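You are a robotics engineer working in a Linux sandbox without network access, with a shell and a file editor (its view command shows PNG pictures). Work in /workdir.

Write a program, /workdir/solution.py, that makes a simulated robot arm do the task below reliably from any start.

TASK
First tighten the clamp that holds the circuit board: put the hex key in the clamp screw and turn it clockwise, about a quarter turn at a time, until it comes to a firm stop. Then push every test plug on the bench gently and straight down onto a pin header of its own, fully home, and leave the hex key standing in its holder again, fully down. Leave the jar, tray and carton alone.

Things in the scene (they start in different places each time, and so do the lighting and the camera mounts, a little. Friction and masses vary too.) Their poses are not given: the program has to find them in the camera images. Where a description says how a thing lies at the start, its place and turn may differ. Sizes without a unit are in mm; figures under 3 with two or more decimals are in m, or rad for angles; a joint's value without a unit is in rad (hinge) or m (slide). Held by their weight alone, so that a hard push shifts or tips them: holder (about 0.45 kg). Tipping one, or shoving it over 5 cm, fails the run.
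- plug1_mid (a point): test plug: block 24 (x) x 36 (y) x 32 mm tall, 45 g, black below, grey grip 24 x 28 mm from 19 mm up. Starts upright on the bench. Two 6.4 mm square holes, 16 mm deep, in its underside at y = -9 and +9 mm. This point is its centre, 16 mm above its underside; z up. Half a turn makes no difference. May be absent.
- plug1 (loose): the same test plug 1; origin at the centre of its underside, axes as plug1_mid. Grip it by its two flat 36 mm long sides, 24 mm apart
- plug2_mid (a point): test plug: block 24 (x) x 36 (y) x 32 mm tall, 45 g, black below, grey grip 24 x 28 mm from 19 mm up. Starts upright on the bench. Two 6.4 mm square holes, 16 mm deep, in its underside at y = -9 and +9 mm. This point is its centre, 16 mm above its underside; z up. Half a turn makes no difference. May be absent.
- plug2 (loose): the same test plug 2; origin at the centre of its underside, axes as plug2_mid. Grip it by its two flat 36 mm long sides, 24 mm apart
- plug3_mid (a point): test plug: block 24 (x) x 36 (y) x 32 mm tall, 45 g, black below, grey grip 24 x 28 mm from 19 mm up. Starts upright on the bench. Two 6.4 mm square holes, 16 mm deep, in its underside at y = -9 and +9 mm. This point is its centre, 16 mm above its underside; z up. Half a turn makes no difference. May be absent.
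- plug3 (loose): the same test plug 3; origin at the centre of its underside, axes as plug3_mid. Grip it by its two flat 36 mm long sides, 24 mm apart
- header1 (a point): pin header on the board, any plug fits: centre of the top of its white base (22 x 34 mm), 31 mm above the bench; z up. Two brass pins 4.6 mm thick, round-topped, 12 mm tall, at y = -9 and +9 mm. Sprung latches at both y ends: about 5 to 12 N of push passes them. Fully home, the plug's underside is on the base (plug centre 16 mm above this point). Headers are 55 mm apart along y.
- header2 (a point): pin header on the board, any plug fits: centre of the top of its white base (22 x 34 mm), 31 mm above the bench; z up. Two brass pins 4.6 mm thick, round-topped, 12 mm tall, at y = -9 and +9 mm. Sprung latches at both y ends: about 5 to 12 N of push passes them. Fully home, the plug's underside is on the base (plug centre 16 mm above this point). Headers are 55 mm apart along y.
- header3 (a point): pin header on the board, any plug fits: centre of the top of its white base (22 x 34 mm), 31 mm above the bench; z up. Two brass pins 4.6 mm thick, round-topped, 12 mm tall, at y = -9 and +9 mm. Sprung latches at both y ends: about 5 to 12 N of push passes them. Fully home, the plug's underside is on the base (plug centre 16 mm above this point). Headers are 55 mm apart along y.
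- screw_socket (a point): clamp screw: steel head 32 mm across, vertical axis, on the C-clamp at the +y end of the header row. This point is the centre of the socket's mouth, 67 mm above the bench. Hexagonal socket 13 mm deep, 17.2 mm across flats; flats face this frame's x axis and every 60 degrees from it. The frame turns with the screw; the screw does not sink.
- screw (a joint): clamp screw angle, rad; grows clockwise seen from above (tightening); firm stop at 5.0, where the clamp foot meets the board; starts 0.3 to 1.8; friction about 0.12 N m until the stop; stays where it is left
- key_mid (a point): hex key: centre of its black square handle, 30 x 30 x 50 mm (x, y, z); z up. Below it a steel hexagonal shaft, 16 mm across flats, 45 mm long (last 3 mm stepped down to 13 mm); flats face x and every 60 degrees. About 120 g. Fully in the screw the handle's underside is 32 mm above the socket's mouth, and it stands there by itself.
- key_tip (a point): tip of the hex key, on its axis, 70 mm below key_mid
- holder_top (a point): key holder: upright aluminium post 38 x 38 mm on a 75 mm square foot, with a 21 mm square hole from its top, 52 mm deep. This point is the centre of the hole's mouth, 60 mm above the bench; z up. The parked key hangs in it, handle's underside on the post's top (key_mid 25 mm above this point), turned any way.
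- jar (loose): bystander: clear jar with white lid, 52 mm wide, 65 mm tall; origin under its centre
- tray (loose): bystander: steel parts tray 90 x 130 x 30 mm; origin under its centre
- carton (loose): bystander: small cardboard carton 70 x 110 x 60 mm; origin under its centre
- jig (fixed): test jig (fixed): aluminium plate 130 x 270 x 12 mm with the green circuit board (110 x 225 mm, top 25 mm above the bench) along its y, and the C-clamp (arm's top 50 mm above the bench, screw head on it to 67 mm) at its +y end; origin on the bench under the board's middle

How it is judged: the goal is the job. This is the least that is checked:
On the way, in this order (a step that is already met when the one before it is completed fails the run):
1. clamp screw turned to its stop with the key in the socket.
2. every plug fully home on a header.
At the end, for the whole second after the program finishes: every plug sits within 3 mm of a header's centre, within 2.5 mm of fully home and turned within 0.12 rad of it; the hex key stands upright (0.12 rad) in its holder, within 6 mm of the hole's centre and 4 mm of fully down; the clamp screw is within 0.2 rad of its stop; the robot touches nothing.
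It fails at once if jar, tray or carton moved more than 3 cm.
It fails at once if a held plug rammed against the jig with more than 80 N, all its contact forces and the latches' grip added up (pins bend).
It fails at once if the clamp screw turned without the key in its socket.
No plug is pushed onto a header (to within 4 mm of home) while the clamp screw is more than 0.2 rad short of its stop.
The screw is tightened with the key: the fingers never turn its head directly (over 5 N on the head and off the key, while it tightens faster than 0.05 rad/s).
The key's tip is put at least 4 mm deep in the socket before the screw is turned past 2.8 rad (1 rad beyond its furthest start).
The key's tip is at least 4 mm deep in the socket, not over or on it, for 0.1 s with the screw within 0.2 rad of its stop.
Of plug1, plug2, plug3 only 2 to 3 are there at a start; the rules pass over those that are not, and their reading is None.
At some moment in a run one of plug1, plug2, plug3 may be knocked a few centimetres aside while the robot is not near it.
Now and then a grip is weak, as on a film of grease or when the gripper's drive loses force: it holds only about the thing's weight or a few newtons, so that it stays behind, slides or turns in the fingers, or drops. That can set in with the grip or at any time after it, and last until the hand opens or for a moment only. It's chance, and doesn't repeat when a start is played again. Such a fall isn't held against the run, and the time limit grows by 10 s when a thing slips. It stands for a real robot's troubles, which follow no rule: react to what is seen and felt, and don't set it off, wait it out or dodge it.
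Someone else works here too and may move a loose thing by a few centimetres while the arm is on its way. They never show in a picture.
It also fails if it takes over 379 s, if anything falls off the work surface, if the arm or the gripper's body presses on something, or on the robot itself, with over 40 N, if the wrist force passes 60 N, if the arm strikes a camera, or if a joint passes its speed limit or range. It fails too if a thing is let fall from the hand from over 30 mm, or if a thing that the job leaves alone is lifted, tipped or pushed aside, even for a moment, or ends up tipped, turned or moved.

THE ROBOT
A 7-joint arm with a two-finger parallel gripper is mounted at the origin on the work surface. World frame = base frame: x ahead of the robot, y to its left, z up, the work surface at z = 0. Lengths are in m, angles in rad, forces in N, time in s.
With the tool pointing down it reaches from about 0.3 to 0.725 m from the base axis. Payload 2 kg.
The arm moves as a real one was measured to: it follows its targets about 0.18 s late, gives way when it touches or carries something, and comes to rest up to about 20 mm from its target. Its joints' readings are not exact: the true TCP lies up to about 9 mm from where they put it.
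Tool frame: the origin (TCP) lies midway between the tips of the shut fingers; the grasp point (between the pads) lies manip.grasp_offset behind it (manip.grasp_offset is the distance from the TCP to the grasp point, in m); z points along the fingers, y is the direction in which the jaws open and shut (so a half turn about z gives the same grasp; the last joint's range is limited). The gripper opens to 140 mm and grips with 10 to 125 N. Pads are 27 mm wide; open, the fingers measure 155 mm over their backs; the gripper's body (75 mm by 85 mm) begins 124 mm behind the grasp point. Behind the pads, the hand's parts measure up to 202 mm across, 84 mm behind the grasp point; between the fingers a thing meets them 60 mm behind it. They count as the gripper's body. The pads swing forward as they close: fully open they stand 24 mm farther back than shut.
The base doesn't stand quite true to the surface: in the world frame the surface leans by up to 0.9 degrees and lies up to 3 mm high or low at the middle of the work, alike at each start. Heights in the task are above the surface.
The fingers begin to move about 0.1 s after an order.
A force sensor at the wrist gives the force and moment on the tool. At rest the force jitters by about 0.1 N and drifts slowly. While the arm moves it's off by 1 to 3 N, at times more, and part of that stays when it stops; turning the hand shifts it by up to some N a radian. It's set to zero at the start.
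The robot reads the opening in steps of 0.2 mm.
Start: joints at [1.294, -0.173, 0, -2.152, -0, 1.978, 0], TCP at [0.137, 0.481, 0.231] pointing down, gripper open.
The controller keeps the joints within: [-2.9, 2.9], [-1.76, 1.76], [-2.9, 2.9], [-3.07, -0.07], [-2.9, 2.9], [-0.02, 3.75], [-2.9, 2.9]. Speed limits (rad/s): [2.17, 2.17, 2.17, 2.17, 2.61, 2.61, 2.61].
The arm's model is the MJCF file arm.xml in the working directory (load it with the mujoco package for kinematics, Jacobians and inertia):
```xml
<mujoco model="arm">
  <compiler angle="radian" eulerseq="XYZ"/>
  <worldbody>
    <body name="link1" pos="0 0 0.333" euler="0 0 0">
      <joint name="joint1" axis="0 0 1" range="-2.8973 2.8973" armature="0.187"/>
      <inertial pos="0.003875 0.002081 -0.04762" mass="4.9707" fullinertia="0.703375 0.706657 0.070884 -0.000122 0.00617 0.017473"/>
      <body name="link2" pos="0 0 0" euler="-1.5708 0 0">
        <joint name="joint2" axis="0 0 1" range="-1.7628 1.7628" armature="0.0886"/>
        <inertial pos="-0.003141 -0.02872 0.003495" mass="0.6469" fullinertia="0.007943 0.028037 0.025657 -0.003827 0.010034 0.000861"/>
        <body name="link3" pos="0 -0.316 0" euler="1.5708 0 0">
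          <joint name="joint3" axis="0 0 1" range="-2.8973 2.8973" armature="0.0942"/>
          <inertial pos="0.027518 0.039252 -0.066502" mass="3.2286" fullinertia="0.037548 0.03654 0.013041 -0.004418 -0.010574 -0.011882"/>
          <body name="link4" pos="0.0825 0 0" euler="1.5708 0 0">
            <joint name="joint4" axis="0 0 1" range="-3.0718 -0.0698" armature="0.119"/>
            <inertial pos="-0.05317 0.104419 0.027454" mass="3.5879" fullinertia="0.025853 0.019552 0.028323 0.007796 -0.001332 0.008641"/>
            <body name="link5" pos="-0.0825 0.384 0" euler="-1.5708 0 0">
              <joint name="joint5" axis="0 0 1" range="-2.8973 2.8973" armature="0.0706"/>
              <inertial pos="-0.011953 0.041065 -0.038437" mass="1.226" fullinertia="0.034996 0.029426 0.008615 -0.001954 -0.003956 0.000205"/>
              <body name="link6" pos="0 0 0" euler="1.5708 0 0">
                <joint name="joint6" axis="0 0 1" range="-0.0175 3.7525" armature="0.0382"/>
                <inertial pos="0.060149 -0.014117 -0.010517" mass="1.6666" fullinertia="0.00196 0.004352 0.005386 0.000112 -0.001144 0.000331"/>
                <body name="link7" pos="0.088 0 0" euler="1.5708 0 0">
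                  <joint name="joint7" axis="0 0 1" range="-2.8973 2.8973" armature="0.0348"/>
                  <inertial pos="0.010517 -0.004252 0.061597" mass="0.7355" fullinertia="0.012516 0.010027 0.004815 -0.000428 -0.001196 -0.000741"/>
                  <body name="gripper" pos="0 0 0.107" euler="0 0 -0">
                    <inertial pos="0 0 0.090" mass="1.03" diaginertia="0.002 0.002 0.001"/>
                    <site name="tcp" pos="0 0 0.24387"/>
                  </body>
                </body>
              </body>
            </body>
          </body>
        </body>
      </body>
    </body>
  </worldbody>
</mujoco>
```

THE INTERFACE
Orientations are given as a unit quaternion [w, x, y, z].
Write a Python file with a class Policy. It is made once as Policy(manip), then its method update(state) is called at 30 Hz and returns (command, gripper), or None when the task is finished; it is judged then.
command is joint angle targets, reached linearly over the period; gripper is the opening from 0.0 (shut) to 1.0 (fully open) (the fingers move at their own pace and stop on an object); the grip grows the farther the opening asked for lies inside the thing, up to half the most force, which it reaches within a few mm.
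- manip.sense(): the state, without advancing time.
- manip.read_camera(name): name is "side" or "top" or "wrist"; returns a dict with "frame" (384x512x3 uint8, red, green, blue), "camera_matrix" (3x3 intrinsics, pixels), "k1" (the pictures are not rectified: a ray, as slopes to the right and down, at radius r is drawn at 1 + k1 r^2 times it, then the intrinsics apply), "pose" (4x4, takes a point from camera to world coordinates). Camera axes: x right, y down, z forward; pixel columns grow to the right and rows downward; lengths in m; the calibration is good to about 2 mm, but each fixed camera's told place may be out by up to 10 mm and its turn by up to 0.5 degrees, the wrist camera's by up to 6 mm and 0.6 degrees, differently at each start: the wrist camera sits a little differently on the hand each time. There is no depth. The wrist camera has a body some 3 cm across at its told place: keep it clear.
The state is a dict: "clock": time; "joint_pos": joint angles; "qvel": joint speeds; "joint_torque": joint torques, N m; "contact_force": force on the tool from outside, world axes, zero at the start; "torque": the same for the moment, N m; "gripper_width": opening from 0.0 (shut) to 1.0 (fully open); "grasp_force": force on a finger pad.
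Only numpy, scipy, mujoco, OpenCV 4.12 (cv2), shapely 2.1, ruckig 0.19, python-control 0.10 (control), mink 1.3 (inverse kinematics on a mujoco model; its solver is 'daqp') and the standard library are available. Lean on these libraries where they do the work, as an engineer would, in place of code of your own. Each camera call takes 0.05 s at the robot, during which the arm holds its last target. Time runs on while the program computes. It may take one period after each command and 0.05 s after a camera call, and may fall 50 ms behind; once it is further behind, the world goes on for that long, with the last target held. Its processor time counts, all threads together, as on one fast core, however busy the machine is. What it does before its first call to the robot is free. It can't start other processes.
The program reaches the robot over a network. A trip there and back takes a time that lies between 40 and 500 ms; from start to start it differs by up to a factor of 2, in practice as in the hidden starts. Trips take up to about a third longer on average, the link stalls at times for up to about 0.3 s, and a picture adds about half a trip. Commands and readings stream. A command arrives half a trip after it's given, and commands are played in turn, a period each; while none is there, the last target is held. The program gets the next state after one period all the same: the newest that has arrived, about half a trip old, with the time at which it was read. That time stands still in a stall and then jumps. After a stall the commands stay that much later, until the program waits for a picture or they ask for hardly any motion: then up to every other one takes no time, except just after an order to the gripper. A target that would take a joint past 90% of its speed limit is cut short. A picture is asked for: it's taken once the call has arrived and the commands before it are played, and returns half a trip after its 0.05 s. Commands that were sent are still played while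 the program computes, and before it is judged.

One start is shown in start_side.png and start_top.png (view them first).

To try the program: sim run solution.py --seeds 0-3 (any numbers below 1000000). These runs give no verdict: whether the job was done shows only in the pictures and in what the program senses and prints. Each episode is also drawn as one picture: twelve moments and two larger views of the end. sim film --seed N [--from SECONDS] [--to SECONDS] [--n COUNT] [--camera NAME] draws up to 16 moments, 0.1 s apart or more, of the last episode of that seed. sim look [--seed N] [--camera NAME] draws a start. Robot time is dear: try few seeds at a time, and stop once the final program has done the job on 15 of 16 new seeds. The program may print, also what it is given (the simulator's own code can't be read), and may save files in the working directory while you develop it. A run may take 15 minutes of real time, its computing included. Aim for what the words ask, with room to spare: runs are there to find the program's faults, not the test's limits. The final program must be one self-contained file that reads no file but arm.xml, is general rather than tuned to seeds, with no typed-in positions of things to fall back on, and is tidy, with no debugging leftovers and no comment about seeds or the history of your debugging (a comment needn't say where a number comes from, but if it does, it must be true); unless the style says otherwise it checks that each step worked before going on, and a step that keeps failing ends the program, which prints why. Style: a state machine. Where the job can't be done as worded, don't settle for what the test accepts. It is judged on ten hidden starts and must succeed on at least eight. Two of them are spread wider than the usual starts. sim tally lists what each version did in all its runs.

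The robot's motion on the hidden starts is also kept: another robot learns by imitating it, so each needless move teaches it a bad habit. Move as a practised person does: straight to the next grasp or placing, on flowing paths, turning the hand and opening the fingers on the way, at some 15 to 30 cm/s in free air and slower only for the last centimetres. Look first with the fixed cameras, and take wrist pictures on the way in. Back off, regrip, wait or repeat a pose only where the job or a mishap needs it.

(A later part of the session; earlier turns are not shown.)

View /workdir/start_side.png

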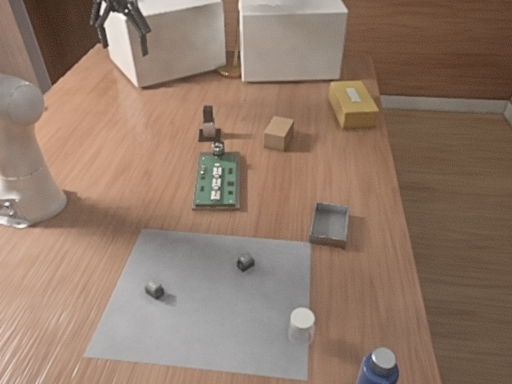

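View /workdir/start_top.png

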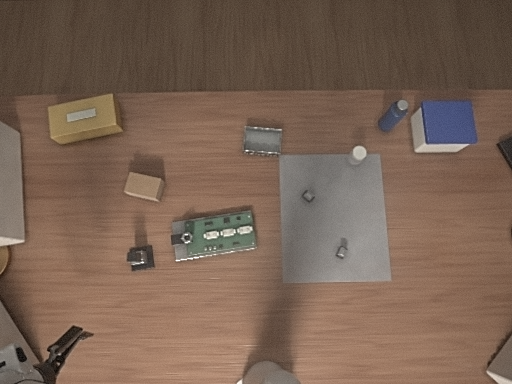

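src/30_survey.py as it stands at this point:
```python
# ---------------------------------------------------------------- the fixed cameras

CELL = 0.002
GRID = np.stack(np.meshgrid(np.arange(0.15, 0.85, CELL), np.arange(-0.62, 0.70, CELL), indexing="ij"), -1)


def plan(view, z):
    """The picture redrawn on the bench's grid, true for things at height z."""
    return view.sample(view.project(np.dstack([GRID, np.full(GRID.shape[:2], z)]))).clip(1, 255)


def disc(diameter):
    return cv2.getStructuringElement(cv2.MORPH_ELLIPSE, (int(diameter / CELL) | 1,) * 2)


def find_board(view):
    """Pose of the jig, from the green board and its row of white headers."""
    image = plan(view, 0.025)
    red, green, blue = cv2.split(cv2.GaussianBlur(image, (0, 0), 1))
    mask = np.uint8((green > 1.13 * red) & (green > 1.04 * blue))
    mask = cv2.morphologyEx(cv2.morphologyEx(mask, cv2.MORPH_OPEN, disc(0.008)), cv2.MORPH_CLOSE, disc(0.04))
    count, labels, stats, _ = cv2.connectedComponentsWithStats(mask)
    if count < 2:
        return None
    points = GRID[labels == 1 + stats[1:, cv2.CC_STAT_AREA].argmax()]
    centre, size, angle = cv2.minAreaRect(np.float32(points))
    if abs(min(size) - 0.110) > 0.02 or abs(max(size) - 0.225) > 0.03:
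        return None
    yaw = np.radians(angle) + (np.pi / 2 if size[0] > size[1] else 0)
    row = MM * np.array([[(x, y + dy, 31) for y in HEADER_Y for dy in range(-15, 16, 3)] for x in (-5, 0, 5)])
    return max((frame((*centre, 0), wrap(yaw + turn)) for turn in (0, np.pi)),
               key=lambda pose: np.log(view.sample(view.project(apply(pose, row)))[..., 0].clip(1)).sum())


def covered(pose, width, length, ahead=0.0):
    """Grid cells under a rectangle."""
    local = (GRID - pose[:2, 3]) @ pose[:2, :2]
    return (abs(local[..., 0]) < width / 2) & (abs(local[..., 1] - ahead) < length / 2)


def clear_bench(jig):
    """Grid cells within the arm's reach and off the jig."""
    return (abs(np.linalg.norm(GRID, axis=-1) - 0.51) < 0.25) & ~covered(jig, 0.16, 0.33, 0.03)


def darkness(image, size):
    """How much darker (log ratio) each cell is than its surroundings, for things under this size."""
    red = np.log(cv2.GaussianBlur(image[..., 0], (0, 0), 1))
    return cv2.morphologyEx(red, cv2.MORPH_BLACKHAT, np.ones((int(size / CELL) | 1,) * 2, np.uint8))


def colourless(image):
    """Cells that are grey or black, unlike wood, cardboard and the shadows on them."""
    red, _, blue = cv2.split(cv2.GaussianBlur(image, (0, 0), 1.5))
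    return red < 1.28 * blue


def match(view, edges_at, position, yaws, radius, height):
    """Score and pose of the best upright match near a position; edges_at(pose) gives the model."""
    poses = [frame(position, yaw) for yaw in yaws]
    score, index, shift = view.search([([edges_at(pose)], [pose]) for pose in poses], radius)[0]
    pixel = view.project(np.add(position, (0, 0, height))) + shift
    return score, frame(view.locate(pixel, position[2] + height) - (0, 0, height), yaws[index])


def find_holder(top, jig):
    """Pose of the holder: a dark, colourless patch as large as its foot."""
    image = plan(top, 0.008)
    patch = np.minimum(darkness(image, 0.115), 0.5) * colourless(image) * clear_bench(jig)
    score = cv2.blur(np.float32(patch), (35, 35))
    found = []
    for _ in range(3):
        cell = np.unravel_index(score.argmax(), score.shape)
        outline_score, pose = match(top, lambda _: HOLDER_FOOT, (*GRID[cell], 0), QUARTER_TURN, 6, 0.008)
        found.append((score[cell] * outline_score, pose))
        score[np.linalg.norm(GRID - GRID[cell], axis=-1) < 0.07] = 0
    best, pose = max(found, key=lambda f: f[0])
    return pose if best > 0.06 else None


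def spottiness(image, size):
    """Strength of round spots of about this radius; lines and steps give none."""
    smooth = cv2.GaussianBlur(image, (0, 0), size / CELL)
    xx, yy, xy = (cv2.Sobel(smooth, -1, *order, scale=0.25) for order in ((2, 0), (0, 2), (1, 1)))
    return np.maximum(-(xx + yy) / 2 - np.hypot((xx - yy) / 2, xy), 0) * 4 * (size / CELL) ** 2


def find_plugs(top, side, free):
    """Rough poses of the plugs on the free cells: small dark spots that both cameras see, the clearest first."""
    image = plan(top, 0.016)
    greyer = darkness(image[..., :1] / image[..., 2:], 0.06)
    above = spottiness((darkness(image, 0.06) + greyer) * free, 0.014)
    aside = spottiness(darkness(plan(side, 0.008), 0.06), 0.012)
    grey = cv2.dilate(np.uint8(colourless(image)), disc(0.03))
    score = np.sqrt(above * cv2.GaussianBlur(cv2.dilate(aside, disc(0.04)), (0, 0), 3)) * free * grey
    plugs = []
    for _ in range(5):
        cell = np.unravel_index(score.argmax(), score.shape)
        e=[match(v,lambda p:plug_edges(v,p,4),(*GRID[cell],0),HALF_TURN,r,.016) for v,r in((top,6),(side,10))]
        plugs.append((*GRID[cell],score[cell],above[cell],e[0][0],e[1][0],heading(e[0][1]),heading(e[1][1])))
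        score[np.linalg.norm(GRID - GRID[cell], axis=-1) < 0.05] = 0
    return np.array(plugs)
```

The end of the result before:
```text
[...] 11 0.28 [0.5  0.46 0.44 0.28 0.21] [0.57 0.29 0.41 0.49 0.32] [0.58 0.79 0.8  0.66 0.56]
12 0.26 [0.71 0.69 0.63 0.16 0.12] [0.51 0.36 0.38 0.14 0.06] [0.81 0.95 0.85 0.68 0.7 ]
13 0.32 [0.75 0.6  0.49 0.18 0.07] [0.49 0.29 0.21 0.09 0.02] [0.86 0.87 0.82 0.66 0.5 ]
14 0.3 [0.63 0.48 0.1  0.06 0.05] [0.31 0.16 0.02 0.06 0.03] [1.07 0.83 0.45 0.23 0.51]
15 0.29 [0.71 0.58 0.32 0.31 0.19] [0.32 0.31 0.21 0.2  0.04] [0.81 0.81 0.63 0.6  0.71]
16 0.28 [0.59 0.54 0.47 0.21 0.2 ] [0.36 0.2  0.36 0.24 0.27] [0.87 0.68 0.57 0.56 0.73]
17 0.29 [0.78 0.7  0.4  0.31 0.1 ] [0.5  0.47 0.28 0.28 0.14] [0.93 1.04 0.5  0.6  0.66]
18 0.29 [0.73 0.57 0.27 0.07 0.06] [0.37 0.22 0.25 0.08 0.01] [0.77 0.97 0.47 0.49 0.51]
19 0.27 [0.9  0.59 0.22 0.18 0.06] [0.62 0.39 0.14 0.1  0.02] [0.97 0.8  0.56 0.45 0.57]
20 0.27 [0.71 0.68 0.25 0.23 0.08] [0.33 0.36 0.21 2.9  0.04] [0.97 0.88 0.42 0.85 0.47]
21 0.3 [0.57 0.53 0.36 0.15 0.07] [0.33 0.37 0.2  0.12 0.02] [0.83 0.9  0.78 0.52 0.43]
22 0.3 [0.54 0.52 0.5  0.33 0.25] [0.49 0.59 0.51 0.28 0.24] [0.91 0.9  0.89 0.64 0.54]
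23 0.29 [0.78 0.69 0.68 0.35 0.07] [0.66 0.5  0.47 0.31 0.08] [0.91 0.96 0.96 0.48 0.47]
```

```bash
cd /workdir; cat > dev/a4.py <<'E'
import sys; sys.path.insert(0,'.')
from dev.base import *
from scipy.signal import savgol_filter
from scipy.interpolate import CubicSpline
np.set_printoptions(precision=4,suppress=True,linewidth=160)
def inv(q,v,a,g=(0,0,-9.81)):
    M.opt.gravity[:]=g; D.qpos[:]=q; D.qvel[:]=v; mujoco.mj_forward(M,D); r=np.zeros(7); mujoco.mj_mulM(M,D,r,a); return D.qfrc_bias+r
def jf(q):
    fk(q); J=np.zeros((6,7)); mujoco.mj_jacBody(M,D,J[:3],J[3:],M.body('gripper').id); return J
Kf=lambda a:np.diag([40,30,50,25,35,25,10])+jf(a).T@np.diag([400,400,400,15,15,15])@jf(a)
z=np.zeros(7); A=[];b=[];A2=[];b2=[];js=[]
for n in '01':
    log,pics=pickle.load(open(f'data/p1_{n}.pkl','rb'))
    t=np.array([l['clock'] for l in log]); q=np.array([l['joint_pos'] for l in log]); c=np.array([l['cmd'] for l in log]); tau=np.array([l['joint_torque'] for l in log])
    for i in range(30,len(t)):
        if np.ptp(c[i-18:i+1],axis=0).max()==0 and np.ptp(q[i-2:i+1],axis=0).max()<1e-4:
            A2.append(np.c_[inv(q[i],z,z,(9.81,0,0)),inv(q[i],z,z,(0,9.81,0)),inv(q[i],z,z),np.eye(7)]); b2.append(tau[i]-Kf(q[i])@(c[i]-q[i])-inv(q[i],z,z))
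    if n=='0':
        x=np.linalg.lstsq(np.vstack(A2),np.concatenate(b2),rcond=None)[0]; print('tilt',x,(np.array(A2)@x-b2).std(0))
    tu,iu=np.unique(t,return_index=True)
    tt=np.arange(2,tu[-1],1/60); Q=CubicSpline(tu,q[iu])(tt); V=savgol_filter(Q,11,3,1,1/60,axis=0); Ac=savgol_filter(Q,11,3,2,1/60,axis=0)
    T=CubicSpline(tu,tau[iu])(tt); ok=np.diff(tu)[np.clip(np.searchsorted(tu,tt)-1,0,len(tu)-2)]<.1
    for k in np.where(ok&(abs(Ac).max(1)<.4))[0]:
        g=inv(Q[k],z,z); r=T[k]-inv(Q[k],V[k],Ac[k])-np.c_[inv(Q[k],z,z,(9.81,0,0)),inv(Q[k],z,z,(0,9.81,0)),g,np.eye(7)]@x; J=jac(Q[k])
        for j in range(7):
            if .004<abs(V[k,j])<.3:
                s=np.sign(V[k,j]); e=np.eye(7)[j]; A.append(np.r_[s*e,s*abs(g[j])*e[[1,3]],e,J[2,j]]); b.append(r[j]); js.append(j)
A=np.array(A);b=np.array(b);js=np.array(js);w=np.ones(len(b))
for _ in range(6):
    y=np.linalg.lstsq(A*w[:,None],b*w,rcond=None)[0]; e=A@y-b; w=1/np.hypot(1,e/.03)
print('fric',y[:7],'load',y[7:9],'bias',y[9:16],'weight',y[16]); print([(j,(js==j).sum(),np.median(abs(e[js==j])).round(3)) for j in set(js)])
E
python dev/a4.py
```

```text
tilt [-0.0122 -0.0021 -0.     -0.0085  0.1175  0.0086 -0.0509  0.014  -0.0527  0.0843] [0.0253 0.0106 0.0208 0.0119 0.0129 0.0084 0.0078]
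fric [ 0.7885  0.8296  0.7549 -0.0155  0.      0.7443  0.3275] load [0.0065 0.0332] bias [-0.0213  0.1759 -0.0755 -0.2377 -0.     -0.1124 -0.0846] weight 2.976640488760839
[(np.int64(0), np.int64(434), np.float64(0.007)), (np.int64(1), np.int64(704), np.float64(0.012)), (np.int64(2), np.int64(65), np.float64(0.142)), (np.int64(3), np.int64(918), np.float64(0.009)), (np.int64(5), np.int64(412), np.float64(0.009)), (np.int64(6), np.int64(299), np.float64(0.005))]
```

```bash
cd /workdir; python - <<'E'
import mink, inspect
print([a for a in dir(mink) if 'Task' in a]); print(inspect.signature(mink.solve_ik)); print(inspect.signature(mink.DofFreezingTask.__init__))
import pickle,numpy as np
log,_=pickle.load(open('data/p1_0.pkl','rb'))
print([(round(l['clock'],2),round(l['gripper_width']*140)) for l in log[:60:4]])
E
cat > src/00_head.py <<'E'
"""Tighten the board clamp with the hex key, park the key, and push every test plug onto a header.

The fixed cameras give rough places. The wrist camera, calibrated on the finger pads, fits edge
models to each thing on the way in. The arm is soft and has dry friction in its joints, so the
targets sent carry a feed-forward offset, which also sets the force of a push.
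Policy is the state machine; each state yields once per control period and returns the next state.
"""
from enum import Enum, auto
from typing import NamedTuple

import cv2
import mink
import mujoco
import numpy as np
import ruckig

MM = 0.001
DT = 1 / 30
MAX_OPENING = 0.140
FAINT_EDGE = 7.0        # grey levels per pixel at which an edge counts half
EDGE_NOISE = 0.4        # pixels


E
python - <<'E'
s=open('/workdir/src/30_survey.py').read()
a=s.index('    plugs = []\n    for _ in range(5)')
s=s[:a]+'''    found = []
    while len(found) < 6 and score.max() > 0.25:
        cell = np.unravel_index(score.argmax(), score.shape)
        matches = [match(view, lambda pose: plug_edges(view, pose, 4), (*GRID[cell], 0), HALF_TURN, radius, 0.016)
                   for view, radius in ((top, 6), (side, 10))]
        outline_score = matches[0][0] + matches[1][0]
        found.append((score[cell] * (outline_score - 0.3), matches[0][1]))
        score[np.linalg.norm(GRID - GRID[cell], axis=-1) < 0.05] = 0
    return [pose for clarity, pose in sorted(found, key=lambda f: -f[0]) if clarity > 0.135]


'''
open('/workdir/src/30_survey.py','w').write(s)
E
cat > src/40_wrist.py <<'E'
# ---------------------------------------------------------------- the wrist camera

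def block(width, length, bottom, top):
    return MM * np.array(rectangle(width, length, bottom) + rectangle(width, length, top))


KEY_HULLS = [block(33, 33, 44, 96), block(20, 20, -1, 45)]
PLUG_HULLS = [block(27, 39, 0, 33)]
LEAN_SIGMA = 0.006


def upright(x):
    return frame(x[:3], x[3])


def see_jig(view, guess, radius, headers):
    """Pose of the jig and of the screw's socket, or None. headers: the ones that are still bare."""
    parts = [BOARD, CHIP_TOPS, *(HEADER_BASES[i] for i in headers)]
    yaws = heading(guess) + np.arange(-3, 4) * 0.015 * (radius > 10)
    poses = [frame(guess[:3, 3], yaw) for yaw in np.unique(yaws)]
    _, index, shift = view.search([(parts, [pose] * len(parts)) for pose in poses], radius)[0]
    middle = guess[:3, 3] + (0, 0, 0.025)
    origin = view.locate(view.project(middle) + shift, middle[2]) - (0, 0, 0.025)

    def place(x):
        jig = frame(x[:3], x[3], (x[4], x[5], 0))
        return [jig @ frame(SOCKET_AT, x[6])] + [jig] * len(parts)

    x = [*origin, heading(poses[index]), 0, 0, 0]
    sigma = [0.01, 0.01, 0.005, 0.05, LEAN_SIGMA, LEAN_SIGMA, 1]
    rough = view.fit(parts, lambda x: place(x)[1:], x, sigma, reaches=(6, 4, 3)).x
    turns = np.arange(8) * np.pi / 24
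    rough[6] = turns[view.search([([SCREW_HEAD], place([*rough[:6], turn])[:1]) for turn in turns], 2)[0][1]]
    fit = view.fit([SCREW_HEAD] + parts, place, x, sigma, rough, (3, 2, 1.5))
    note("jig", view, [SCREW_HEAD] + parts, place, fit) #DBG
    return place(fit.x)[1::-1] if fit.support[1] > 0.4 and fit.support[2] > 0.3 else None


def see_holder(view, guess, with_key):
    """Poses of the holder and, if it is parked there, of the key; or None."""
    score, pose = match(view, lambda _: HOLDER_FOOT, guess[:3, 3], np.arange(18) * np.pi / 36, 70, 0.008)
    x = [*pose[:3, 3], heading(pose), 0, 0, 0]
    sigma = [0.01, 0.01, 0.004, 0.1, 0.002, 0.002, 0.2]
    parts = [HOLDER_FOOT, HANDLE_TOP if with_key else HOLDER_TOP]

    def place(x):
        key = frame(np.add(x[:3], (x[4], x[5], 0.015)), x[6])
        return [upright(x), key if with_key else upright(x)]

    start = list(x)
    if with_key:
        _, key = match(view, lambda _: HANDLE_TOP, pose[:3, 3] + (0, 0, 0.015), QUARTER_TURN, 8, 0.095)
        x[6] = heading(key)
        start[4:] = *(key[:2, 3] - pose[:2, 3]), x[6]
    fit = view.fit(parts, place, x, sigma, start)
    note(f"holder {score:.2f}", view, parts, place, fit) #DBG
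    return place(fit.x) if fit.support[0] > 0.5 and fit.support[1] > 0.35 else None


def see_plug(view, guess, radius):
    """Pose of an upright plug near the guess, or None."""
    score, pose = match(view, lambda pose: plug_edges(view, pose, 3), guess[:3, 3], HALF_TURN, radius, 0.025)
    parts = [plug_edges(view, pose)]
    fit = view.fit(parts, lambda x: [upright(x)], [*pose[:3, 3], heading(pose)], [0.01, 0.01, 0.0015, 0.2])
    note(f"plug {score:.2f}", view, parts, lambda x: [upright(x)], fit) #DBG
    return upright(fit.x) if fit.support[0] > 0.5 else None


def see_held(view, hand, held, edges):
    """Pose in the hand of the thing held, or None if it isn't where it was gripped."""
    def place(x):
        return [hand @ frame(x[:3]) @ held]

    fit = view.fit([edges], place, np.zeros(3), [0.003, 0.001, 0.0015])
    note("held", view, [edges], place, fit) #DBG
    return frame(fit.x) @ held if fit.support[0] > 0.4 else None


E
cat > src/50_arm.py <<'E'
# ---------------------------------------------------------------- the arm

FLIP = np.diag([1.0, -1, -1, 1])        # the hand's frame is the tool's, turned over so that z points up

# The servo's response, fitted to this arm's own joint readings.
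JOINT_STIFFNESS, FLANGE_STIFFNESS = np.diag([40, 30, 50, 25, 35, 25, 10]), np.diag([400, 400, 400, 15, 15, 15])
JOINT_DAMPING, FLANGE_DAMPING = np.diag([4, 6, 5, 5, 3, 2, 1]), np.diag([37, 37, 37, 2, 2, 2])
FRICTION = np.array([0.79, 0.83, 0.75, 0.745, 0.7, 0.744, 0.328])
LOAD_FRICTION = np.array([0, 0.0065, 0, 0, 0, 0, 0])        # per N m of gravity torque
TORQUE_BIAS = np.array([-0.02, 0.176, 0, -0.238, 0, -0.112, -0.085])
SAG = 2.98                              # N that the servo leaves unsupported
IDLE_JOINTS = [2, 4]                    # not needed with the hand pointing down: left where friction holds them


class Pace(NamedTuple):
    speed: float
    turn_rate: float
    rise_time: float


FREE, NEAR, CREEP = Pace(0.28, 1.3, 0.4), Pace(0.14, 1.2, 0.3), Pace(0.03, 0.5, 0.2)


class Leg:
    """A straight, jerk-limited change of (x, y, z, yaw). Legs that overlap in time add up to a curve."""

    def __init__(self, change, pace):
        self.change, self.time = change, 0.0
        rate = 1 / max(np.linalg.norm(change[:3]) / pace.speed, abs(change[3]) / pace.turn_rate, 0.02)
        request, self.profile = ruckig.InputParameter(1), ruckig.Trajectory(1)
        request.target_position, request.max_velocity = [1.0], [rate]
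        request.max_acceleration, request.max_jerk = [1.5 * rate / pace.rise_time], [5 * rate / pace.rise_time ** 2]
        ruckig.Ruckig(1).calculate(request, self.profile)

    @property
    def time_left(self):
        return self.profile.duration - self.time

    def step(self):
        """Advance one period; the change still to come, and the velocity."""
        self.time = min(self.time + DT, self.profile.duration)
        (done,), (rate,), _ = self.profile.at_time(self.time)
        return self.change * (1 - done), self.change * rate


class Arm:
    """Turns a path of the hand, and a push, into joint targets."""

    def __init__(self):
        self.model = mujoco.MjModel.from_xml_path("arm.xml")
        self.scratch = mujoco.MjData(self.model)
        self.configuration = mink.Configuration(self.model)
        self.task = mink.FrameTask("tcp", "site", position_cost=1.0, orientation_cost=0.1)
        self.frozen = mink.DofFreezingTask(self.model, IDLE_JOINTS)
        self.legs, self.goal, self.path = [], np.zeros(4), np.zeros(4)
        self.velocity, self.sliding, self.resting = np.zeros(7), np.zeros(7), np.zeros(7)
        self.load = 0.0         # weight carried, N
        self.push = 0.0         # downward force asked for, N

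    def start(self, joints):
        self.configuration.update(joints)
        hand = self.hand(joints)
        self.goal = self.path = np.array([*hand[:3, 3], heading(hand)])

    def hand(self, joints):
        self.scratch.qpos[:] = joints
        mujoco.mj_kinematics(self.model, self.scratch)
        pose = frame(self.scratch.site_xpos[0])
        pose[:3, :3] = self.scratch.site_xmat[0].reshape(3, 3)
        return pose @ FLIP

    def move(self, position, yaw, pace):
        """Add a leg from the last goal to this one."""
        goal = np.array([*position, yaw])
        self.legs.append(Leg(goal - self.goal, pace))
        self.goal = goal

    def halt(self, where=None):
        self.legs = []
        self.goal = self.path = np.array(self.path if where is None else where)

    @property
    def time_left(self):
        return max((leg.time_left for leg in self.legs), default=0.0)

    def command(self, measured):
        steps = [leg.step() for leg in self.legs]
        self.legs = [leg for leg in self.legs if leg.time_left > 0]
        self.path = self.goal - sum(left for left, _ in steps)
        rate = sum((rate for _, rate in steps), np.zeros(4))
        joints = self.solve(frame(self.path[:3], self.path[3]), measured)
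        target = joints + self.offset(joints, np.array([*rate[:3], 0, 0, rate[3]]))
        return np.clip(target, *self.model.jnt_range.T)

    def solve(self, hand, measured):
        joints = self.configuration.q
        joints[IDLE_JOINTS] = np.clip(measured[IDLE_JOINTS], -0.012, 0.012)
        self.configuration.update(joints)
        self.task.set_target(mink.SE3.from_matrix(hand @ FLIP))
        for _ in range(2):
            change = mink.solve_ik(self.configuration, [self.task], 1.0, "daqp", 1e-6, constraints=[self.frozen])
            self.configuration.integrate_inplace(change, 1.0)
        return self.configuration.q

    def offset(self, joints, twist):
        """The lead that makes the servo's springs supply friction, damping, inertia, sag and push."""
        model, data = self.model, self.scratch
        data.qpos[:] = joints
        mujoco.mj_forward(model, data)
        tip, flange = np.zeros((6, 7)), np.zeros((6, 7))
        mujoco.mj_jacSite(model, data, tip[:3], tip[3:], 0)
        mujoco.mj_jacBody(model, data, flange[:3], flange[3:], model.body("gripper").id)
        active = tip * [[1], [1], [1], [0.1], [0.1], [0.1]]
        active[:, IDLE_JOINTS] = 0
        velocity = np.linalg.lstsq(active, twist * [1, 1, 1, 0.1, 0.1, 0.1], rcond=1e-6)[0]
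        inertia = np.zeros(7)
        mujoco.mj_mulM(model, data, inertia, np.clip((velocity - self.velocity) / DT, -4, 4))
        self.velocity = velocity

        moving = abs(velocity) > 3e-4
        self.resting = np.where(moving, 0, self.resting + DT)
        wanted = np.where(moving, np.sign(velocity), self.sliding * (self.resting < 0.3))
        self.sliding += np.clip(wanted - self.sliding, -0.6, 0.6)

        torque = (self.sliding * (FRICTION + LOAD_FRICTION * abs(data.qfrc_bias)) + TORQUE_BIAS + inertia
                  + (JOINT_DAMPING + flange.T @ FLANGE_DAMPING @ flange) @ velocity
                  + tip[2] * (SAG + self.load - self.push))
        return np.linalg.solve(JOINT_STIFFNESS + flange.T @ FLANGE_STIFFNESS @ flange, torque)


E
cat > dev/t1.py <<'E'
KEY_GRIP = 0.053
PLUG_GRIP = 0.008
class Policy:
    def __init__(s, manip):
        s.manip=manip; s.arm=Arm(); s.state=manip.sense(); s.arm.start(s.state['joint_pos']); s.opening=.14; s.gen=s.run(); s.stage='x'
    def update(s, st):
        s.state=st
        try: next(s.gen)
        except StopIteration: return None
        return s.arm.command(s.state['joint_pos']), s.opening/.14
    def go(s,p,y,pace,blend=0):
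        s.arm.move(p,y,pace)
        while s.arm.time_left>blend: yield
    def wait(s,t):
        for _ in range(round(t/DT)): yield
    def look(s):
        shot=s.manip.read_camera('wrist'); s.state=s.manip.sense()
        tool=shot['pose']@np.linalg.inv(s.told); v=View(shot,tool@s.mount)
        for h in finger_hulls(s.state['gripper_width']*.14): v.hide(apply(tool,h))
        hand=tool@FLIP; print('  err',((hand[:3,3]-s.arm.goal[:3])*1e3).round(2),(hand[:2,2]*1e3).round(1),round(wrap(heading(hand)-s.arm.goal[3])*1e3,1))
        return v,hand
    def press(s,f,t):
        f0=s.arm.push; n=round(t/DT)
        for i in range(n): s.arm.push=f0+(f-f0)*(i+1)/n; yield
    def z(s): return s.arm.hand(s.state['joint_pos'])[2,3]
    def run(s):
        m=s.manip; top,side=(View(c,c['pose']) for c in map(m.read_camera,('top','side'))); w=m.read_camera('wrist')
        s.told=np.linalg.inv(s.arm.hand(s.state['joint_pos'])@FLIP)@w['pose']; s.mount=calibrate_mount(w,s.told)
        jig=find_board(top); holder=find_holder(top,jig); plugs=find_plugs(top,side,clear_bench(jig)&~covered(holder,.14,.14))
        s.opening=.056; yaw=1.2
        yield from s.go(apply(frame(holder[:3,3],yaw),(.01,0,.15)),yaw,FREE)
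        v,h=s.look(); holder,key=see_holder(v,holder,True); yaw+=wrap(heading(key)-yaw,np.pi/2)
        yield from s.go(key[:3,3]+(0,0,.11),yaw,NEAR,.2)
        yield from s.go(key[:3,3]+(0,0,KEY_GRIP),yaw,NEAR)
        v,h=s.look(); see_holder(v,holder,True)
        s.opening=.02; yield from s.wait(.8); held=frame((0,0,-KEY_GRIP)); s.arm.load=1.2
        yield from s.go(key[:3,3]+(0,0,KEY_GRIP+.085),yaw,NEAR,.3)
        yaw=1.3
        yield from s.go(apply(frame(apply(jig,SOCKET_AT),yaw),(.02,0,.04+KEY_GRIP)),yaw,FREE)
        def both(hulls,edges,jig,r,hd):
            v,h=s.look(); he=see_held(v,h,held,edges(v,h@held)); he=held if he is None else he
            for k in hulls: v.hide(apply(h@he,k))
            return he,*see_jig(v,jig,r,hd)
        held,jig,sock=both(KEY_HULLS,lambda v,p:HANDLE_TOP,jig,35,range(3))
        yaw+=wrap(heading(sock)-yaw,np.pi/3)
        at=lambda P,dz:P[:3,3]+(0,0,dz)-frame((0,0,0),yaw)[:3,:3]@held[:3,3]
        yield from s.go(at(sock,.008),yaw,NEAR)
        held,jig,sock=both(KEY_HULLS,lambda v,p:HANDLE_TOP,jig,4,range(3))
        yield from s.go(at(sock,.005),yaw,CREEP,.1)
        yield from s.go(at(sock,-.004),yaw,CREEP); yield from s.press(4,.3); yield from s.wait(.4)
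        v,h=s.look(); d=sock[2,3]-(h@held)[2,3]; print('depth',d,s.state['contact_force'])
        if d<.005:
            yaw-=np.pi/6; yield from s.go(at(sock,-.004),yaw,CREEP);  yield from s.wait(.4)
            v,h=s.look(); d=sock[2,3]-(h@held)[2,3]; print('depth',d,s.state['contact_force'])
        if d>.005:
            s.arm.push=2; yield from s.go(at(sock,-.013),yaw,CREEP); yield from s.wait(.3)
            v,h=s.look(); d=sock[2,3]-(h@held)[2,3]; print('depth',d,s.state['contact_force'])
            p=h[:3,3]; s.arm.halt([*p,yaw]); stop=False
            for k in range(4):
                s.arm.move(p,yaw-np.pi/2,Pace(.1,1 if k<2 else .25,.3))
                while s.arm.time_left>0 and not stop:
                    stop=abs(s.state['torque'][2])>.6; yield
                if stop:
                    yaw=heading(s.arm.hand(s.state['joint_pos'])); s.arm.halt(); print('stop',k,yaw-heading(jig)); yield from s.go(p,yaw,CREEP); break
                s.opening=.06; s.arm.load=s.arm.push=0; yield from s.wait(.5)
                yield from s.go(p,yaw,NEAR); s.look(); s.opening=.02; yield from s.wait(.7); s.arm.load=1.2; s.arm.push=2
        s.arm.push=0; s.look()
        yield from s.go(s.arm.goal[:3]+(0,0,.05),yaw,NEAR)
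        held,jig,sock=both(KEY_HULLS,lambda v,p:HANDLE_TOP,jig,4,range(3)); print('hex',wrap(heading(sock)-heading(jig),np.pi/3))
        yield from s.go(apply(frame(holder[:3,3],yaw),(.025,0,.1+KEY_GRIP)),yaw,FREE)
        v,h=s.look(); he=see_held(v,h,held,HANDLE_TOP); held=held if he is None else he
        for k in KEY_HULLS: v.hide(apply(h@held,k))
        holder,_=see_holder(v,holder,False)
        yield from s.go(at(holder,.07),yaw,NEAR,.1); yield from s.go(at(holder,.015),yaw,Pace(.04,1,.2)); yield from s.press(3,.3)
        v,h=s.look(); print('parked',(h@held)[2,3]-holder[2,3],s.state['contact_force'])
        s.opening=.05; s.arm.load=s.arm.push=0; yield from s.wait(.5)
        yield from s.go(s.arm.goal[:3]+(0,0,.075),yaw,NEAR,.2)
        for i,pl in enumerate(plugs[:2]):
            aim=heading(jig)-np.pi/2; yaw=aim+.4+wrap(heading(pl)+np.pi/2-aim-.4,np.pi); s.opening=.048
            yield from s.go(apply(frame(pl[:3,3],yaw),(.015,0,.095)),yaw,FREE)
            v,h=s.look(); pl=see_plug(v,pl,70)
            if pl is None: continue
            yaw+=wrap(heading(pl)+np.pi/2-yaw,np.pi)
            yield from s.go(pl[:3,3]+(0,0,.05),yaw,NEAR); v,h=s.look(); p2=see_plug(v,pl,8); pl=pl if p2 is None else p2
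            yield from s.go(pl[:3,3]+(0,0,PLUG_GRIP),yaw,NEAR); s.look()
            s.opening=.014; yield from s.wait(.7); s.arm.load=.44; held=frame((0,0,-PLUG_GRIP),np.pi/2)
            yield from s.go(pl[:3,3]+(0,0,.085),yaw,NEAR,.3)
            yaw=aim; hd=lambda:jig@frame((0,HEADER_Y[i]*MM,.031))
            yield from s.go(at(hd(),.042),yaw,FREE)
            held,jig,sock=both(PLUG_HULLS,plug_edges,jig,8,range(i,3)); yaw=heading(jig)-np.pi/2
            yield from s.go(at(hd(),.03),yaw,NEAR,.1); yield from s.go(at(hd(),0),yaw,Pace(.02,1,.2)); yield from s.press(18,1.2)
            v,h=s.look(); print('home',((h@held)[:3,3]-hd()[:3,3])*1e3,s.state['contact_force']); yield from s.press(0,.3)
            s.opening=.044; s.arm.load=0; yield from s.wait(.4); s.look()
            yield from s.go(s.arm.goal[:3]+(0,0,.055),yaw,NEAR); s.look()
E
cat > dev/wrap.py <<'E'

import pickle as _pk
NOTES=[]
def note(name,view,parts,place,fit):
    px,_=view.draw(parts,place(fit.x)); NOTES.append((len(_REC['pics'])-1,name,px,view.visible(px)))
    print('   ',len(_REC['pics'])-1,name,(fit.x*1e3).round(1).tolist(),fit.support.round(2).tolist())
_REC={'pics':[],'log':[],'notes':NOTES}
class _M:
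    def __init__(s,m): s.m=m; s.grasp_offset=m.grasp_offset; s.sense=m.sense
    def read_camera(s,n):
        d=s.m.read_camera(n); _REC['pics'].append(dict(d,name=n,st=s.m.sense())); return d
_P=Policy
class Policy(_P):
    def __init__(s,m): super().__init__(_M(m))
    def update(s,st):
        try: r=super().update(st)
        except Exception:
            import traceback; print(traceback.format_exc()); r=None
        if r is None or st['clock']>370:
            k=int(abs(_REC['pics'][0]['pose'][0,3])*1e7); print('ID',k); _pk.dump(_REC,open(f'data/r_{k}.pkl','wb')); return None
        _REC['log'].append(dict(st,cmd=r[0],g=r[1],path=s.arm.path.copy(),push=s.arm.push,stage=str(getattr(s,'stage','')))); return r
E
cat > dev/run.sh <<'E'
#!/bin/bash
# usage: run.sh policyfile seeds
cd /workdir; cat src/[0-5]*.py $1 dev/wrap.py > dev/cur.py; sim run dev/cur.py --seeds $2 > o.txt
python - <<'P'
import re,os
t=open('o.txt').read()
for blk in re.split(r'(?m)^(?=seed \d+: )',t):
    a=re.match(r'seed (\d+): ',blk); k=re.search(r'ID (\d+)',blk)
    if a and k: os.rename(f'data/r_{k[1]}.pkl',f'data/run{a[1]}.pkl'); open(f'data/run{a[1]}.txt','w').write(blk)
P
cat o.txt
E
chmod +x dev/run.sh; dev/run.sh dev/t1.py 2-3
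```

```text
['AxisAlignTask', 'ComTask', 'DampingTask', 'DofFreezingTask', 'EqualityConstraintTask', 'FrameTask', 'KineticEnergyRegularizationTask', 'LookAtTask', 'PostureTask', 'RelativeFrameTask', 'Task', 'TaskDefinitionError']
(configuration: mink.configuration.Configuration, tasks: Sequence[mink.tasks.task.BaseTask], dt: float, solver: str, damping: float = 1e-12, safety_break: bool = False, limits: Optional[Sequence[mink.limits.limit.Limit]] = None, constraints: Optional[Sequence[mink.tasks.task.Task]] = None, **kwargs) -> numpy.ndarray
(self, model: 'mujoco.MjModel', dof_indices: 'list[int]', gain: 'float' = 1.0)
[(0.0, 140), (1.26, 140), (1.43, 140), (1.57, 130), (1.68, 103), (1.83, 66), (1.93, 63), (2.08, 63), (2.2, 63), (2.36, 63), (2.52, 63), (2.6, 63), (2.76, 63), (2.89, 63), (3.04, 63)]
seed 2: ran (85.3 s, 0.26 s of it while the program computed)
  peaks (forces smoothed over 0.04 s; joint_speed as a share of its limit): {'wrist_N': 18.03, 'joint_speed': 0.68}; upsets: ['plug3 knocked at 49.5 s', 'plug2 was moved 19 mm at 54.1 s']
  printed:
      err [ 0.09 -0.13  0.09] [-0.4 -0.3] -0.7
        3 holder 0.43 [467.3, 320.3, -3.1, 1215.4, -1.6, 1.6, 1081.3] [0.87, 0.9]
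      err [ 1.18 -0.82  0.67] [-0.2 -0.1] -0.8
        4 holder 0.36 [464.6, 321.6, -1.2, 1220.2, -0.4, 0.7, 1084.8] [0.82, 0.82]
      err [-0.55  0.02  0.54] [-0.6 -0.2] -1.0
        5 held [1.1, -0.0, -1.3] [0.96]
        5 jig [602.8, 92.3, 3.5, -251.5, -5.0, -5.1, 497.4] [0.79, 0.55, 0.65, 0.0, 1.0, 1.0]
      err [ 0.33 -0.38 -0.39] [0.7 0.2] -0.5
        6 held [0.4, -0.0, -0.9] [0.91]
        6 jig [602.1, 92.7, 1.6, -249.5, -6.0, -6.4, 531.2] [0.8, 0.77, 0.78, 0.0, 1.0, 1.0]
      err [-1.68 -1.24 -3.63] [4.9 1.5] -0.4
    depth 0.007632178274075495 [-0.09731838 -0.21626865  1.58617551]
      err [-0.16 -0.78  5.21] [0. 0.] -0.4
    depth 0.007791681181251897 [-0.92742923 -0.57967977  4.3302542 ]
      err [-0.03 -0.01  0.03] [0. 0.] -3.3
      err [-0.03 -0.01  0.03] [0. 0.] -4.8
      err [-0.03 -0.01  0.03] [0. 0.] -4.8
      err [-0.03 -0.01  0.03] [0. 0.] -4.8
      err [-0.03 -0.01  0.03] [0. 0.] -0.0
      err [0.73 0.22 3.25] [-3.9 -1.2] -0.0
        14 held [2.4, -0.0, 0.2] [0.27]
        14 jig [602.4, 91.6, 2.8, -250.2, -4.6, -1.1, 490.0] [0.78, 0.52, 0.67, 0.29, 1.0, 1.0]
    hex 0.4900017256824788
      err [ 2.39 -0.06  2.08] [-3.  -2.1] 0.1
        15 held [1.0, 0.0, 0.2] [0.07]
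        15 holder 0.49 [467.4, 319.6, 5.2, 1214.9, 0.0, 0.0, 0.0] [0.54, 0.67]
      err [ 0.82 -1.19  0.58] [-0.8 -0.5] -1.1
    parked 0.015581938378297374 [0.04477155 0.00739085 0.13427996]
      err [0.02 1.75 0.6 ] [ 0.4 -0.2] 2.6
        17 plug 0.56 [523.1, -356.8, -1.1, 2266.7] [0.83]
      err [-0.13  1.05  0.44] [ 0.1 -0. ] -4.0
        18 plug 0.46 [522.1, -352.5, 1.8, 2293.5] [0.73]
      err [-0.14  0.82  0.35] [ 0.7 -0.4] 0.5
      err [-1.16 -0.66 -0.34] [3.6 0.1] 2.0
        20 held [-0.6, 0.3, -1.8] [0.73]
        20 jig [599.4, 90.7, -0.5, -243.6, -2.7, -3.8, 0.0] [0.0, 0.81, 0.63, 0.86, 1.0, 1.0]
      err [-1.83  1.67  3.29] [ 3.9 -0.2] 3.3
    home [-1.87232089  1.66993947  3.28737425] [-1.13388061  1.91525189 17.82093246]
      err [-1.79  1.63  3.08] [ 4.1 -0.2] 3.2
      err [-0.74  1.62 -0.22] [ 3.  -0.2] 3.2
      err [ 1.05  0.64 -0.18] [0.2 0.1] 0.0
        24 plug 0.41 [342.9, -201.9, -0.0, 651.6] [0.79]
      err [-0.05 -0.05 -0.07] [ 0.9 -0.2] 2.6
        25 plug 0.43 [344.2, -201.1, -2.0, 657.5] [0.82]
      err [-0.28  0.19 -0.69] [ 1.4 -0.7] 0.1
      err [-1.6  -2.95  0.45] [3.4 0. ] 0.2
        27 held [-0.3, 0.3, 0.8] [0.91]
        27 jig [600.0, 91.2, -0.0, -244.0, -11.1, -1.4, 508.4] [0.75, 0.7, 0.63, 1.0, 1.0]
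      err [-2.57 -0.63 -5.68] [9.  0.6] -0.4
    home [-2.62994355 -0.63417556 -5.68365216] [-0.44548023  1.57626768 13.24514309]
      err [-1.41 -0.51 -3.82] [5.7 0.2] -0.4
      err [-1.24 -0.52 -1.35] [4.  0.1] -0.4
    ID 3551289
seed 3: ran (66.56 s, 0.31 s of it while the program computed)
  peaks (forces smoothed over 0.04 s; joint_speed as a share of its limit): {'wrist_N': 31.87, 'joint_speed': 0.6}; upsets: ['plug1 was moved 25 mm at 4.4 s', 'plug3 knocked at 31.0 s']
  printed:
      err [ 0.18  0.1  -0.14] [-0.2 -0.1] -0.6
        3 holder 0.40 [486.7, 253.1, -1.1, 1294.1, -1.9, 1.3, 1303.8] [0.76, 0.82]
      err [ 0.49 -0.85  0.04] [0.5 0.3] -0.9
        4 holder 0.33 [483.6, 255.3, -2.0, 1300.0, -0.7, 1.1, 1312.2] [0.68, 0.83]
      err [-0.34  0.36  0.73] [-0.5 -0.1] 0.0
        5 held [2.0, -0.0, -1.3] [0.96]
        5 jig [645.5, 28.5, 3.5, 45.6, -8.6, -9.8, 701.2] [0.98, 0.74, 0.74, 0.0, 1.0, 1.0]
      err [-0.31 -0.66 -0.11] [0.8 0.2] 3.5
        6 held [0.6, -0.0, -1.2] [0.83]
        6 jig [644.1, 29.2, 2.4, 44.9, -1.2, -7.2, 684.6] [1.0, 0.7, 0.74, 0.0, 1.0, 1.0]
      err [-2.05 -1.11 -3.37] [5.7 1.2] 3.2
    depth 0.007373213031414319 [-0.34564484  0.05856766  1.38942925]
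      err [-0.73 -0.84  5.47] [1.4 0.3] 3.2
    depth 0.007534876209876792 [-1.40291567 -0.32693304  4.30620632]
      err [0.08 0.02 0.16] [1.1 0.3] -4.8
      err [-0.9   1.5   0.21] [ 1.4 -1.1] -3.6
      err [-0.86  1.43  0.22] [ 1.6 -2.1] -3.7
      err [-0.86  1.63  0.22] [ 1.8 -3. ] -3.6
      err [-0.47  1.67  0.81] [ 1.5 -3.1] 1.1
      err [-0.45  1.53  0.71] [ 0.3 -2.9] 1.0
        14 held [-1.6, -0.0, -0.4] [0.5]
        14 jig [644.7, 28.3, 3.0, 44.1, -2.1, -4.4, 252.1] [0.88, 0.71, 0.63, 0.14, 1.0, 1.0]
    hex 0.2521148037562587
      err [ 1.83 -1.25 -0.17] [ 0.6 -0.3] -0.1
        15 held [-1.9, -0.0, -0.5] [0.52]
        15 holder 0.44 [494.3, 251.3, 3.9, 1293.5, 0.0, 0.0, 0.0] [0.59, 0.69]
      err [ 8.63  2.99 48.86] [-27.7 -15. ] -0.7
    parked 0.06388044002210788 [-5.59428218 -2.59942188 30.58708941]
      err [-0.56  0.06 -0.86] [3.5 0.6] 2.4
        17 plug 0.64 [454.9, -9.8, 2.1, 14.2] [0.72]
      err [-0.59 -1.02 -0.49] [3.8 0.4] -0.5
        18 plug 0.46 [454.9, -8.7, -0.2, -3.1] [0.84]
      err [-0.97 -0.38 -0.84] [ 4.2 -0.6] -0.4
      err [-1.09  0.43  1.78] [ 0.  -3.7] 0.0
        20 held [-1.3, 0.0, 0.3] [0.91]
        20 jig [641.4, 26.4, -1.8, 50.6, -0.1, -2.0, 0.0] [0.0, 0.87, 0.63, 0.57, 1.0, 1.0]
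      err [-1.88  1.38 -1.12] [ 4.3 -4.7] 1.5
    home [-1.9148616   1.41479332 -1.11502302] [-0.14735347 -0.06457856 14.97884391]
      err [-1.43  1.34 -0.62] [ 3.3 -4.6] 1.5
      err [-0.71  1.07  0.33] [ 1.6 -3.8] 0.5
      err [ 0.62  0.68 -0.24] [-0.  -2.6] -1.9
        24 plug 0.17 [571.4, -263.3, 0.0, 2554.8] [0.19]
    ID 3687172
seed 2 drawn, picture: /workdir/pics/film_30_2.png
seed 3 drawn, picture: /workdir/pics/film_30_3.png
2 run
```

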